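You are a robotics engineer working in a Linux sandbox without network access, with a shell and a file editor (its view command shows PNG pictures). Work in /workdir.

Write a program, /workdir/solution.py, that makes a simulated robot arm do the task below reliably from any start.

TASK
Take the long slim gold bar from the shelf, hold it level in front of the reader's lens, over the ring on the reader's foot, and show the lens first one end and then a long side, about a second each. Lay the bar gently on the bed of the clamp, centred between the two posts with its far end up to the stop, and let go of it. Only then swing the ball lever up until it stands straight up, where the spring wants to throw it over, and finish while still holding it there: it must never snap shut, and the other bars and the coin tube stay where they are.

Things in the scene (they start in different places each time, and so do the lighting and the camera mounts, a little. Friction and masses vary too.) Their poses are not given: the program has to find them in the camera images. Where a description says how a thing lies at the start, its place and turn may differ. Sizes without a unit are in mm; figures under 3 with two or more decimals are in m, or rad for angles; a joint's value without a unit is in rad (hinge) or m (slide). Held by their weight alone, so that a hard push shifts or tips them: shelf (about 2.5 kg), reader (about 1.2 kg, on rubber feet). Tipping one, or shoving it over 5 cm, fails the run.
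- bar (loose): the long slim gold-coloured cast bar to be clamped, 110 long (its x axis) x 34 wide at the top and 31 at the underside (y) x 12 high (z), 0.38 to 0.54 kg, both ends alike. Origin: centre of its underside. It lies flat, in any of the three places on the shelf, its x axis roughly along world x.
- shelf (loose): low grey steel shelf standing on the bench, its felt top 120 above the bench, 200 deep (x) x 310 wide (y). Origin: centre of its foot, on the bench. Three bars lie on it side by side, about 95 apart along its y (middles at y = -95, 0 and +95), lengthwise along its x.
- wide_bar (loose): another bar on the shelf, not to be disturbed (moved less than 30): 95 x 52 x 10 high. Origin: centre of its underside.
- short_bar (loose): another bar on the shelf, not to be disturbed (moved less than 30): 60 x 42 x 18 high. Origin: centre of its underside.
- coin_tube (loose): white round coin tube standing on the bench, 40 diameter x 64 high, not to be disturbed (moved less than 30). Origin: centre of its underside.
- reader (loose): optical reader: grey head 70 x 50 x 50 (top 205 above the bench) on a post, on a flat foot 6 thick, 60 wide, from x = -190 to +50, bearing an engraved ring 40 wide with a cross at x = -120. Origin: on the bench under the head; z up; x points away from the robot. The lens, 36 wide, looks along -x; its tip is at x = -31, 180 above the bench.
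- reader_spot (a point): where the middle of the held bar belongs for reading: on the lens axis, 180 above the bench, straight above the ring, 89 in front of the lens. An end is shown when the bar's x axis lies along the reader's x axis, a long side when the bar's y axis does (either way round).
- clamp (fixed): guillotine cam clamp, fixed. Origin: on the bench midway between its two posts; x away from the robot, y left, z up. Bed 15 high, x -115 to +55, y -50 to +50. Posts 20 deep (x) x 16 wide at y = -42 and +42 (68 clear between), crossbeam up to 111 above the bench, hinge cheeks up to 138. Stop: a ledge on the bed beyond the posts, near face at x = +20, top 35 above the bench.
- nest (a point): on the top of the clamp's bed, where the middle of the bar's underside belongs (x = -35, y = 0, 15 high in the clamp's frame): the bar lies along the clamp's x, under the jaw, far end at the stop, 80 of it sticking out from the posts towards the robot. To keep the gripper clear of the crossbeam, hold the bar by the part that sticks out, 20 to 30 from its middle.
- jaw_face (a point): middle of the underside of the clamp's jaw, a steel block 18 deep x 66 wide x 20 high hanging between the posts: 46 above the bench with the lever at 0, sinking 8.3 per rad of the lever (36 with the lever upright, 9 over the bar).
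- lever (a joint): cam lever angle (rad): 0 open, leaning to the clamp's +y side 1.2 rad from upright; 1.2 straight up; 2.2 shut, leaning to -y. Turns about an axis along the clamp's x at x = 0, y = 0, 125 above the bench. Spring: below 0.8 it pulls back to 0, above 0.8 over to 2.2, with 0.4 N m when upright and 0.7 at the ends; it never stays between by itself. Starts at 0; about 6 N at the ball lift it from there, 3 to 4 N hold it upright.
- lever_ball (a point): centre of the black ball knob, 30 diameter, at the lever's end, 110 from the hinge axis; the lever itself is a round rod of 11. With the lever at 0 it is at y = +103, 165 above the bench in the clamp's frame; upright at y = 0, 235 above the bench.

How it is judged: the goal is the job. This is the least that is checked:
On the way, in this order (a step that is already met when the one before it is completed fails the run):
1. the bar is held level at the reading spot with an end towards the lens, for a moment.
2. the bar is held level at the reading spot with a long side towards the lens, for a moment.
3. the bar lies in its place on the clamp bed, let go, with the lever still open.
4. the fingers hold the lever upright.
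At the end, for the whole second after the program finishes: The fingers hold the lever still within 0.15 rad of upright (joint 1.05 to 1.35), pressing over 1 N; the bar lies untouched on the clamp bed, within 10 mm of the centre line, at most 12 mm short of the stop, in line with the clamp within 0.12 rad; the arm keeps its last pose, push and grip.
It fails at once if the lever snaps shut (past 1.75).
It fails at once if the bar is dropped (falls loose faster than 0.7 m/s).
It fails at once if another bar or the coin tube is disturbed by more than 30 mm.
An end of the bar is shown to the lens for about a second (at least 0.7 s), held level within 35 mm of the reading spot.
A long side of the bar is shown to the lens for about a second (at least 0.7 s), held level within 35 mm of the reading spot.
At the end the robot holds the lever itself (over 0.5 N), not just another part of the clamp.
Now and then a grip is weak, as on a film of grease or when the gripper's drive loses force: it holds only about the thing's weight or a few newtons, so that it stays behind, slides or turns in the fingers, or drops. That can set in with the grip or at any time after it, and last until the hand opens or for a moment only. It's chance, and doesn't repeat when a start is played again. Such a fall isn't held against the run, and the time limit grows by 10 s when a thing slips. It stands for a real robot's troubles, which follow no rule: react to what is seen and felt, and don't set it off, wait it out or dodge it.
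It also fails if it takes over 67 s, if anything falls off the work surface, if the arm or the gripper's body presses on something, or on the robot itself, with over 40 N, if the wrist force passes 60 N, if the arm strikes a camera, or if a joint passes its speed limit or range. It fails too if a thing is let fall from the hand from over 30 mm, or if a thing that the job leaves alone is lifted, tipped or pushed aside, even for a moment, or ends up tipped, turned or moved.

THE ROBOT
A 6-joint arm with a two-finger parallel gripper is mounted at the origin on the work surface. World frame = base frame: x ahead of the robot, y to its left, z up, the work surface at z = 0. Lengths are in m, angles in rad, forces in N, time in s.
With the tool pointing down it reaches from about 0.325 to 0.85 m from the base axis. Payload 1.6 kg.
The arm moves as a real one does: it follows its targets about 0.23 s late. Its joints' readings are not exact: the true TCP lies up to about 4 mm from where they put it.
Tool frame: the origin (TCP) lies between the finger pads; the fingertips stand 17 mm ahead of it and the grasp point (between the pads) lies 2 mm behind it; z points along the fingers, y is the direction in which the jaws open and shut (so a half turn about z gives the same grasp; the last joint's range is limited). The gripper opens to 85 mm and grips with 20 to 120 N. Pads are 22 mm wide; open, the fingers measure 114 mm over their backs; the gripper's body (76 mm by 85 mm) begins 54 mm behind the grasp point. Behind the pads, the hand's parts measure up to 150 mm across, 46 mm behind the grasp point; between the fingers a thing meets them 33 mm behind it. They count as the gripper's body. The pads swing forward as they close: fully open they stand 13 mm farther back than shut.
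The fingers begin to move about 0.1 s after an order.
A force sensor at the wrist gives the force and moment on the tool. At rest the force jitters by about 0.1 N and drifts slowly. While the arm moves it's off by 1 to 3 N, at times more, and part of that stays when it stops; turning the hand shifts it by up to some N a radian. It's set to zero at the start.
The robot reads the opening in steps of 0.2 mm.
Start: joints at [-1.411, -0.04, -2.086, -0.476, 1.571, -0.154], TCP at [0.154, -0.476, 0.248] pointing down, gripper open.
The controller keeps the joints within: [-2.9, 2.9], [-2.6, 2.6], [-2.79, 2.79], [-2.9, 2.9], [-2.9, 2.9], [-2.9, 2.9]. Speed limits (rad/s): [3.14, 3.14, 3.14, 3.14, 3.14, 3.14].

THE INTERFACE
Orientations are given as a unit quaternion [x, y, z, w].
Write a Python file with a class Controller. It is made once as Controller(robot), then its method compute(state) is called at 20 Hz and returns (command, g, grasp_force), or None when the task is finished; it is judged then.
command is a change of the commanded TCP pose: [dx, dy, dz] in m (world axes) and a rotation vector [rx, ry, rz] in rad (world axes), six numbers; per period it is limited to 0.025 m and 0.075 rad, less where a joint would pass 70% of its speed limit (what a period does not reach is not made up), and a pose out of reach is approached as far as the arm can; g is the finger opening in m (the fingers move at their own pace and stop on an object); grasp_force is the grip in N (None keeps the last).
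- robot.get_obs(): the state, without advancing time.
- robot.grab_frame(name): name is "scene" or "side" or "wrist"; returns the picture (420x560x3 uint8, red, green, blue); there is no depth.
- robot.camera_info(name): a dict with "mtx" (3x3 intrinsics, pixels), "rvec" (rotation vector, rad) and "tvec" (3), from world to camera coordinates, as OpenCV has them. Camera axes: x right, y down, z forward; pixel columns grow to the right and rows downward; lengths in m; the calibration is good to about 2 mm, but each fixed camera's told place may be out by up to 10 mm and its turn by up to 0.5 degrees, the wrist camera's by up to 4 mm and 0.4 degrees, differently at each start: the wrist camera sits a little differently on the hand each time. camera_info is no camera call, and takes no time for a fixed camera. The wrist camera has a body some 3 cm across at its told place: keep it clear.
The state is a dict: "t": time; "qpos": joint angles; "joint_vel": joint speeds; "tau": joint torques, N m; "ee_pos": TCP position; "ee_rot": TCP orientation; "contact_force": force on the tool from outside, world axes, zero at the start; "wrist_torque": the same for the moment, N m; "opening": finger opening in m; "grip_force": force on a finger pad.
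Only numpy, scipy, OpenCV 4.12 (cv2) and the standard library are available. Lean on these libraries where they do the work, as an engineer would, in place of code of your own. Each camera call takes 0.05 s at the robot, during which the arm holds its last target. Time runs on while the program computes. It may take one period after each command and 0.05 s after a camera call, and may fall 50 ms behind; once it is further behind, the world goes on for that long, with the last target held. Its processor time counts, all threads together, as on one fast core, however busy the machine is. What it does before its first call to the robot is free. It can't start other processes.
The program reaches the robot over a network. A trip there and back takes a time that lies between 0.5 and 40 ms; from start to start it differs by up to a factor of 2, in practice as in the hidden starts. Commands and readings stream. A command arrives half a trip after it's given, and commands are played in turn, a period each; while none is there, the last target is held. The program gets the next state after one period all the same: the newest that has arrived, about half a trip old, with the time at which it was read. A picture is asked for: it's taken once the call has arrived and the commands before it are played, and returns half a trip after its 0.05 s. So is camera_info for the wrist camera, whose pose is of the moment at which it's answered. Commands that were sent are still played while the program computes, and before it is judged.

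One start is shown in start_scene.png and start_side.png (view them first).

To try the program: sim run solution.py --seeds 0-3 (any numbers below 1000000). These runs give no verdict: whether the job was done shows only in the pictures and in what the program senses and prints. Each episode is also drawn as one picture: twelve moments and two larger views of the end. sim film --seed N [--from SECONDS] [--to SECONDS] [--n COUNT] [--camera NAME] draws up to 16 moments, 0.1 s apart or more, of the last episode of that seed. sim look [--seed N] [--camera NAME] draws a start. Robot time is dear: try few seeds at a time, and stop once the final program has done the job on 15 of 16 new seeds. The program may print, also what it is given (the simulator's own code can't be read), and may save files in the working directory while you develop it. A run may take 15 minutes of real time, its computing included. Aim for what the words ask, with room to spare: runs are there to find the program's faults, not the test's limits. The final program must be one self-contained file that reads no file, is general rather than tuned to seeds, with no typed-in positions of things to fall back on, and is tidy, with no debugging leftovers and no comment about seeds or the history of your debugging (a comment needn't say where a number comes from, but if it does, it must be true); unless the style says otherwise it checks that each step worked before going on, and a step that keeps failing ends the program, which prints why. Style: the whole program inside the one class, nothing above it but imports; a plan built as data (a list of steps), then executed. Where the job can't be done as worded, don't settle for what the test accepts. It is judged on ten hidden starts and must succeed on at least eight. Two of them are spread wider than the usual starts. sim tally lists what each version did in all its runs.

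View /workdir/start_scene.png

View /workdir/start_side.png

```bash
cd /workdir; ls -la; sim --help; sim run --help; sim look --help; sim film --help; nproc; python3 -c "import cv2,scipy,numpy;print(cv2.__version__,scipy.__version__,numpy.__version__)"; pip list 2>/dev/null
```

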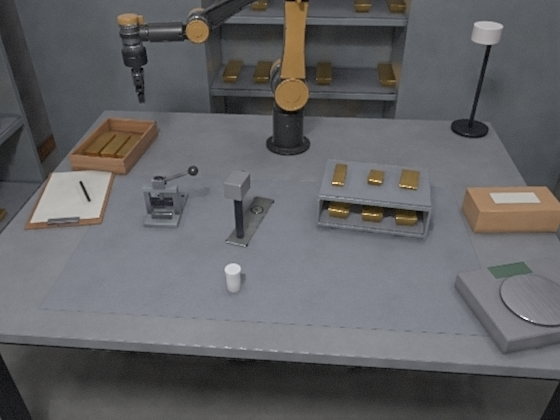

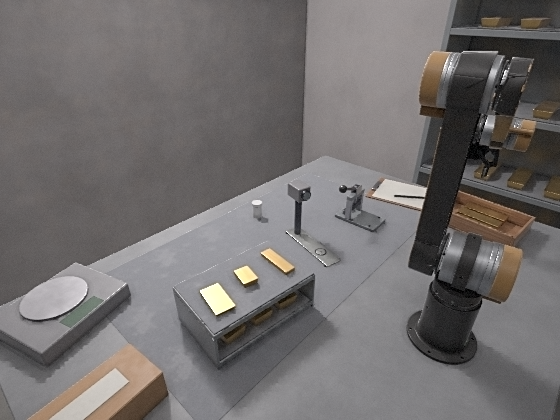

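```text
total 616
drwxr-xr-x  3 agent agent   4096 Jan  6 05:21 .
drwxr-xr-x 23 root  root    4096 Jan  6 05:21 ..
drwxr-xr-x  2 agent agent   4096 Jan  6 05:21 pics
-rw-r--r--  1 agent agent 287613 Jan  1  1970 start_scene.png
-rw-r--r--  1 agent agent 326050 Jan  1  1970 start_side.png
usage: sim [-h] {run,look,film,tally} ...

positional arguments:
  {run,look,film,tally}

options:
  -h, --help            show this help message and exit
usage: sim run [-h] [--seeds SEEDS] [--film] program

positional arguments:
  program

options:
  -h, --help     show this help message and exit
  --seeds SEEDS
  --film
usage: sim look [-h] [--seed SEED] [--camera CAMERA]

options:
  -h, --help       show this help message and exit
  --seed SEED
  --camera CAMERA
usage: sim film [-h] [--seed SEED] [--from START] [--to STOP] [--n N]
                [--camera CAMERA]

options:
  -h, --help       show this help message and exit
  --seed SEED
  --from START
  --to STOP
  --n N
  --camera CAMERA
4
4.12.0 1.16.1 2.3.5
```

```bash
cd /workdir; for s in 0 1 2 3 4 5; do sim look --seed $s; done; sim look --seed 0 --camera wrist; ls pics; sim tally
```

```text
picture: /workdir/pics/look_1.png
picture: /workdir/pics/look_2.png
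picture: /workdir/pics/look_3.png
picture: /workdir/pics/look_4.png
picture: /workdir/pics/look_5.png
picture: /workdir/pics/look_6.png
picture: /workdir/pics/look_7.png
look_1.png
look_2.png
look_3.png
look_4.png
look_5.png
look_6.png
look_7.png
no runs yet
```

```bash
cd /workdir; python3 -c "
import cv2,numpy as np
I=[cv2.imread(f'pics/look_{i}.png') for i in range(1,8)]
print([i.shape for i in I])
cv2.imwrite('m.png',np.vstack([np.hstack(I[0:3]),np.hstack(I[3:6])]))
"
```

View /workdir/m.png

View /workdir/pics/look_7.png

```text
[(420, 560, 3), (420, 560, 3), (420, 560, 3), (420, 560, 3), (420, 560, 3), (420, 560, 3), (420, 560, 3)]
```

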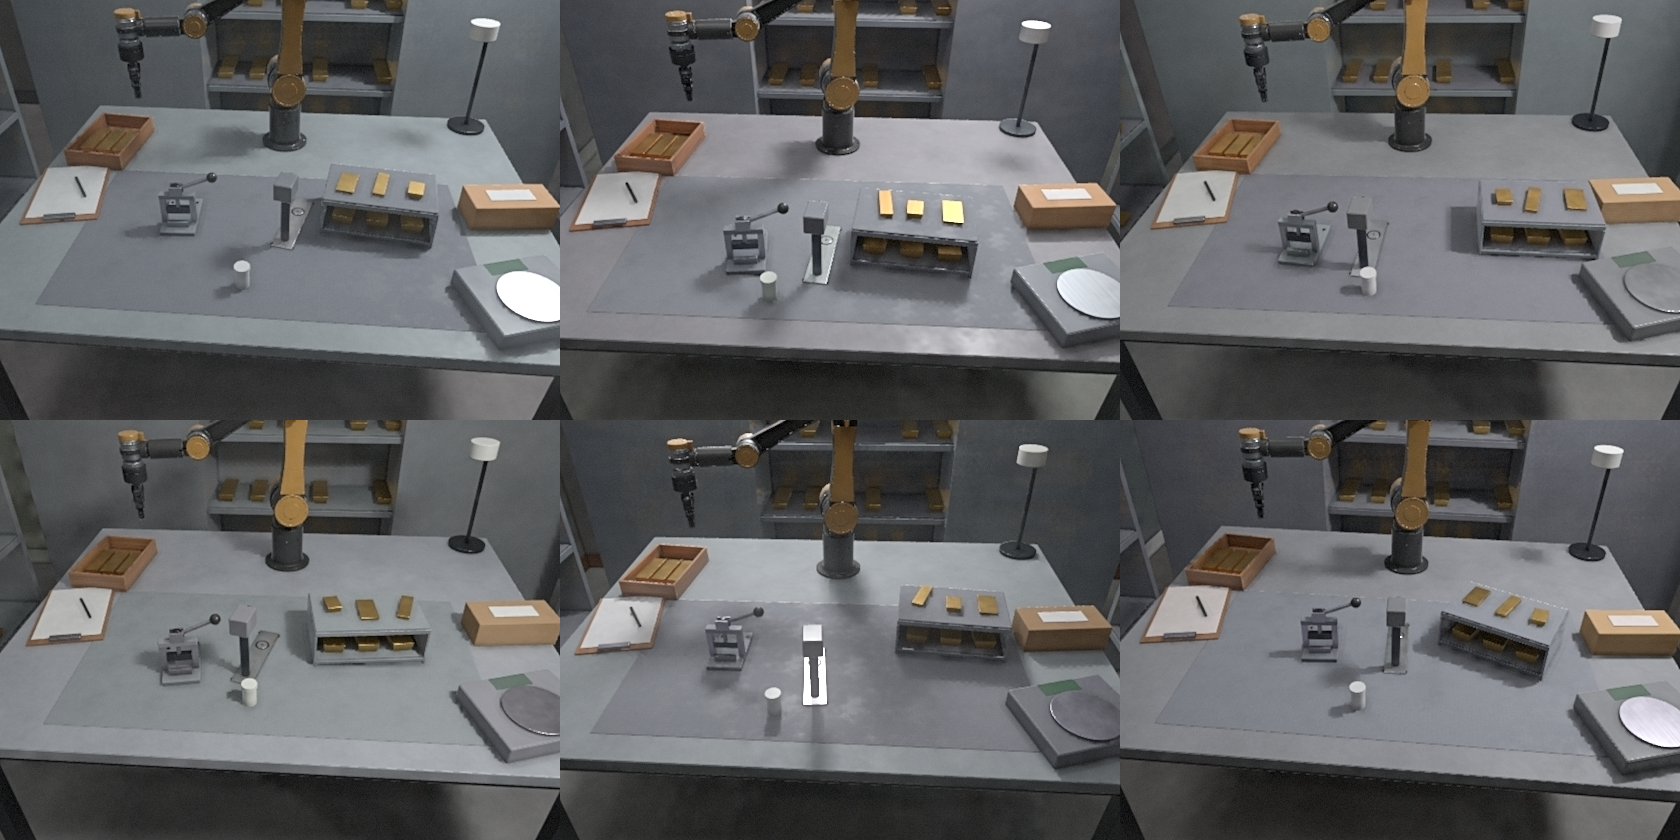

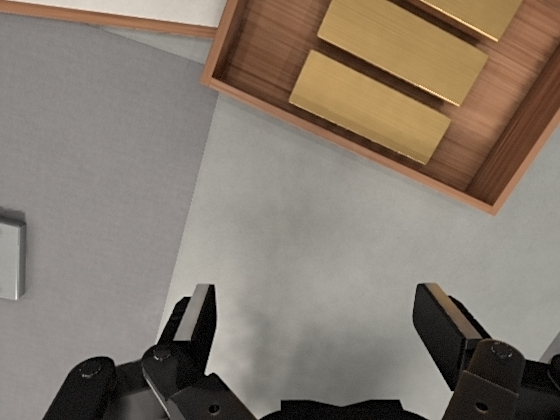

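```bash
cd /workdir; mkdir -p d; cat > probe.py <<'E'
import numpy as np, cv2, pickle, time
from scipy.spatial.transform import Rotation as R
class Controller:
    def __init__(s, robot): s.r=robot
    def compute(s, st):
        np.set_printoptions(precision=4,suppress=True)
        print(st)
        for n in ['scene','side','wrist']:
            c=s.r.camera_info(n); print(n,c)
            Rc=R.from_rotvec(np.ravel(c['rvec'])).as_matrix(); p=-Rc.T@np.ravel(c['tvec']); print('pos',p,'\n',Rc.T)
        Rt=R.from_quat(st['ee_rot']).as_matrix(); print(Rt)
        print('cam in tool',Rt.T@(p-st['ee_pos']),'\n',Rt.T@Rc.T)
        return None
E
sim run probe.py --seeds 0
```

```text
seed 0: ran (1.31 s)
  peaks (forces smoothed over 0.04 s; joint_speed as a share of its limit): {'wrist_N': 0.02, 'joint_speed': 0.0}
  printed:
    {'t': 0.0, 'qpos': array([-1.4107, -0.0398, -2.0863, -0.4734,  1.5711, -0.1539]), 'joint_vel': array([ 0.0008, -0.0007, -0.0019, -0.001 , -0.0013, -0.0002]), 'tau': array([  0.0114, -19.8621,  19.6511,  -4.3008,  -0.0071,   0.0055]), 'ee_pos': array([ 0.1544, -0.4751,  0.2478]), 'ee_rot': array([ 0.809 , -0.5879, -0.0007, -0.0009]), 'contact_force': array([0., 0., 0.]), 'wrist_torque': array([-0.    , -0.0004,  0.0002]), 'grip_force': 0.0, 'opening': 0.08534399999999999}
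    scene {'mtx': array([[506.2685,   0.    , 273.8865],
           [  0.    , 506.2685, 203.0561],
           [  0.    ,   0.    ,   1.    ]]), 'rvec': array([ 1.5872,  1.7174, -0.88  ]), 'tvec': array([ 0.0313, -0.2179,  1.8983])}
    pos [1.6745 0.084  0.9171] 
     [[-0.0739  0.5749 -0.8149]
     [ 0.9972  0.0502 -0.0549]
     [ 0.0094 -0.8167 -0.577 ]]
    side {'mtx': array([[348.8782,   0.    , 279.6286],
           [  0.    , 348.8782, 210.4653],
           [  0.    ,   0.    ,   1.    ]]), 'rvec': array([ 0.9106, -2.3055,  1.2981]), 'tvec': array([0.4141, 0.3099, 0.896 ])}
    pos [-0.0936  0.7305  0.7267] 
     [[-0.736  -0.3644  0.5706]
     [-0.6768  0.3765 -0.6326]
     [ 0.0157 -0.8518 -0.5237]]
    wrist {'mtx': array([[345.0954,   0.    , 279.1876],
           [  0.    , 345.0954, 208.9535],
           [  0.    ,   0.    ,   1.    ]]), 'rvec': array([-0.4762,  3.0099,  0.5088]), 'tvec': array([0.0134, 0.4295, 0.5438])}
    pos [ 0.1931 -0.5517  0.3724] 
     [[-0.9512 -0.2915 -0.1015]
     [-0.3087  0.8983  0.3127]
     [ 0.      0.3287 -0.9444]]
    [[ 0.3088 -0.9511 -0.0001]
     [-0.9511 -0.3088  0.0024]
     [-0.0023 -0.0007 -1.    ]]
    cam in tool [ 0.0846 -0.0133 -0.1247] 
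     [[-0.0001 -0.9452 -0.3266]
     [ 1.     -0.0004  0.0006]
     [-0.0007 -0.3266  0.9452]]
1 run
```

```bash
cd /workdir; cat > probe.py <<'E'
import numpy as np, cv2, pickle, time
from scipy.spatial.transform import Rotation as R
def down(yaw,tilt=0): return R.from_euler('z',yaw)*R.from_euler('y',-tilt)*R.from_euler('x',np.pi)
class Controller:
    def __init__(s, robot): s.r=robot; s.gen=None; s.log=[]; s.fr=[]; s.g=0.085
    def compute(s, st):
        s.st=st; s.log.append(st)
        if s.gen is None:
            s.p=np.array(st['ee_pos']); s.R=R.from_quat(st['ee_rot']); s.gen=s.run()
        c=next(s.gen,None)
        if c is None:
            pickle.dump((s.log,s.fr),open(f'/workdir/d/p_{time.time():.0f}_{np.random.randint(999)}.pkl','wb')); return None
        return c,s.g,40
    def shot(s,n):
        s.fr.append((n,s.r.grab_frame(n),s.r.camera_info(n),s.r.get_obs()))
    def move(s,p,Rr,v=0.3):
        p0,R0=s.p.copy(),s.R; d=np.array(p)-p0; w=(Rr*R0.inv()).as_rotvec()
        n=int(max(np.linalg.norm(d)/v,np.linalg.norm(w)/0.8,0.4)*20*1.2)+1
        f=(1-np.cos(np.linspace(0,np.pi,n+1)))/2
        for k in np.diff(f): yield np.r_[d*k,w*k]
        s.p=np.array(p,float); s.R=Rr
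        for i in range(10): yield np.zeros(6)
        print(s.st['t'],np.round(s.st['ee_pos']-s.p,4),np.round(s.st['qpos'],2),np.round(s.st['contact_force'],2))
    def run(s):
        for n in ['scene','side','wrist']: s.shot(n)
        for p,yaw,t in [((0.45,-0.28,0.33),-0.3,0.25),((0.48,-0.05,0.35),0,0.25),((0.48,0.3,0.33),0.2,0.25)]:
            yield from s.move(p,down(yaw,t)); s.shot('wrist')
        s.g=0.03
        yield from s.move((0.45,0.2,0.4),down(1.2,-0.1)); s.shot('wrist')
E
sim run probe.py --seeds 0-5; ls d
```

```text
seed 0: ran (9.23 s)
  peaks (forces smoothed over 0.04 s; joint_speed as a share of its limit): {'wrist_N': 1.19, 'joint_speed': 0.34}
  printed:
    2.1667 [-0.0006 -0.0008  0.0003] [-0.75 -0.12 -2.06 -0.6   1.68 -0.43] [-1.03 -0.17 -0.55]
    3.6833 [-0.0001 -0.0012  0.0003] [-0.3  -0.28 -2.14 -0.53  1.64 -0.29] [-1.06 -0.47 -0.33]
    5.7 [-0.0002 -0.001   0.0005] [ 0.44 -0.01 -1.97 -0.64  1.51  0.24] [-1.16 -0.72 -0.24]
    7.8667 [ 0.0001 -0.0004  0.0002] [ 0.29 -0.12 -1.67  0.08  1.49 -0.9 ] [-0.76 -1.34  0.03]
seed 1: ran (9.24 s)
  peaks (forces smoothed over 0.04 s; joint_speed as a share of its limit): {'wrist_N': 1.19, 'joint_speed': 0.34}
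  printed:
    2.175 [-0.0006 -0.0007  0.0003] [-0.75 -0.12 -2.06 -0.6   1.68 -0.43] [0.2  0.78 0.05]
    3.6917 [-0.0001 -0.0012  0.0004] [-0.3  -0.28 -2.14 -0.53  1.64 -0.29] [ 0.14  0.7  -0.07]
    5.7083 [-0.0002 -0.001   0.0005] [ 0.44 -0.01 -1.97 -0.64  1.51  0.24] [-0.11  0.75 -0.02]
    7.875 [ 0.0001 -0.0004  0.0003] [ 0.29 -0.12 -1.67  0.08  1.49 -0.9 ] [-0.14  1.37 -0.1 ]
seed 2: ran (9.23 s)
  peaks (forces smoothed over 0.04 s; joint_speed as a share of its limit): {'wrist_N': 1.19, 'joint_speed': 0.34}
  printed:
    2.1667 [-0.0006 -0.0008  0.0004] [-0.75 -0.12 -2.06 -0.6   1.68 -0.43] [-0.17  0.07  0.05]
    3.6833 [-0.0001 -0.0012  0.0004] [-0.3  -0.28 -2.14 -0.53  1.64 -0.29] [-0.1  -0.21  0.24]
    5.7 [-0.0002 -0.0011  0.0005] [ 0.44 -0.01 -1.97 -0.64  1.51  0.24] [-0.07  0.09  0.14]
    7.8667 [ 0.0001 -0.0004  0.0003] [ 0.29 -0.12 -1.67  0.08  1.49 -0.9 ] [-0.43  0.35 -0.15]
seed 3: ran (9.24 s)
  peaks (forces smoothed over 0.04 s; joint_speed as a share of its limit): {'wrist_N': 1.19, 'joint_speed': 0.34}
  printed:
    2.175 [-0.0006 -0.0007  0.0003] [-0.75 -0.12 -2.06 -0.6   1.68 -0.43] [-0.35 -0.1  -0.44]
    3.6917 [-0.0001 -0.0013  0.0004] [-0.3  -0.28 -2.14 -0.53  1.64 -0.29] [-0.36 -0.04 -0.25]
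    5.7083 [-0.0002 -0.0011  0.0005] [ 0.44 -0.01 -1.97 -0.64  1.51  0.24] [-0.28 -0.01 -0.04]
    7.875 [ 0.     -0.0004  0.0003] [ 0.29 -0.12 -1.67  0.08  1.49 -0.9 ] [-0.3  -0.23 -0.13]
seed 4: ran (9.26 s)
  peaks (forces smoothed over 0.04 s; joint_speed as a share of its limit): {'wrist_N': 1.19, 'joint_speed': 0.34}
  printed:
    2.1833 [-0.0006 -0.0007  0.0004] [-0.75 -0.12 -2.06 -0.6   1.68 -0.43] [ 0.32 -0.16  0.09]
    3.7 [-0.0001 -0.0012  0.0004] [-0.3  -0.28 -2.14 -0.53  1.64 -0.29] [ 0.65 -0.08  0.02]
    5.7167 [-0.0002 -0.0011  0.0005] [ 0.44 -0.01 -1.97 -0.64  1.51  0.24] [ 0.67 -0.26  0.14]
    7.8833 [ 0.0001 -0.0004  0.0003] [ 0.29 -0.12 -1.67  0.08  1.49 -0.9 ] [ 1.43  0.39 -0.17]
seed 5: ran (9.26 s)
  peaks (forces smoothed over 0.04 s; joint_speed as a share of its limit): {'wrist_N': 1.19, 'joint_speed': 0.34}
  printed:
    2.1833 [-0.0006 -0.0007  0.0003] [-0.75 -0.12 -2.06 -0.6   1.68 -0.43] [-0.41 -0.38 -0.23]
    3.7083 [-0.0001 -0.0012  0.0003] [-0.3  -0.28 -2.14 -0.53  1.64 -0.29] [-0.25 -0.53 -0.19]
    5.725 [-0.0002 -0.001   0.0004] [ 0.44 -0.01 -1.97 -0.64  1.51  0.24] [-0.18 -0.62 -0.25]
    7.8917 [ 0.0001 -0.0004  0.0003] [ 0.29 -0.12 -1.67  0.08  1.49 -0.9 ] [ 0.1  -0.66 -0.16]
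seed 0 drawn, picture: /workdir/pics/film_7_0.png
seed 1 drawn, picture: /workdir/pics/film_7_1.png
seed 2 drawn, picture: /workdir/pics/film_7_2.png
seed 3 drawn, picture: /workdir/pics/film_7_3.png
seed 4 drawn, picture: /workdir/pics/film_7_4.png
seed 5 drawn, picture: /workdir/pics/film_7_5.png
6 run
p_1799213084_160.pkl
p_1799213084_425.pkl
p_1799213085_146.pkl
p_1799213085_595.pkl
p_1799213096_96.pkl
p_1799213098_977.pkl
```

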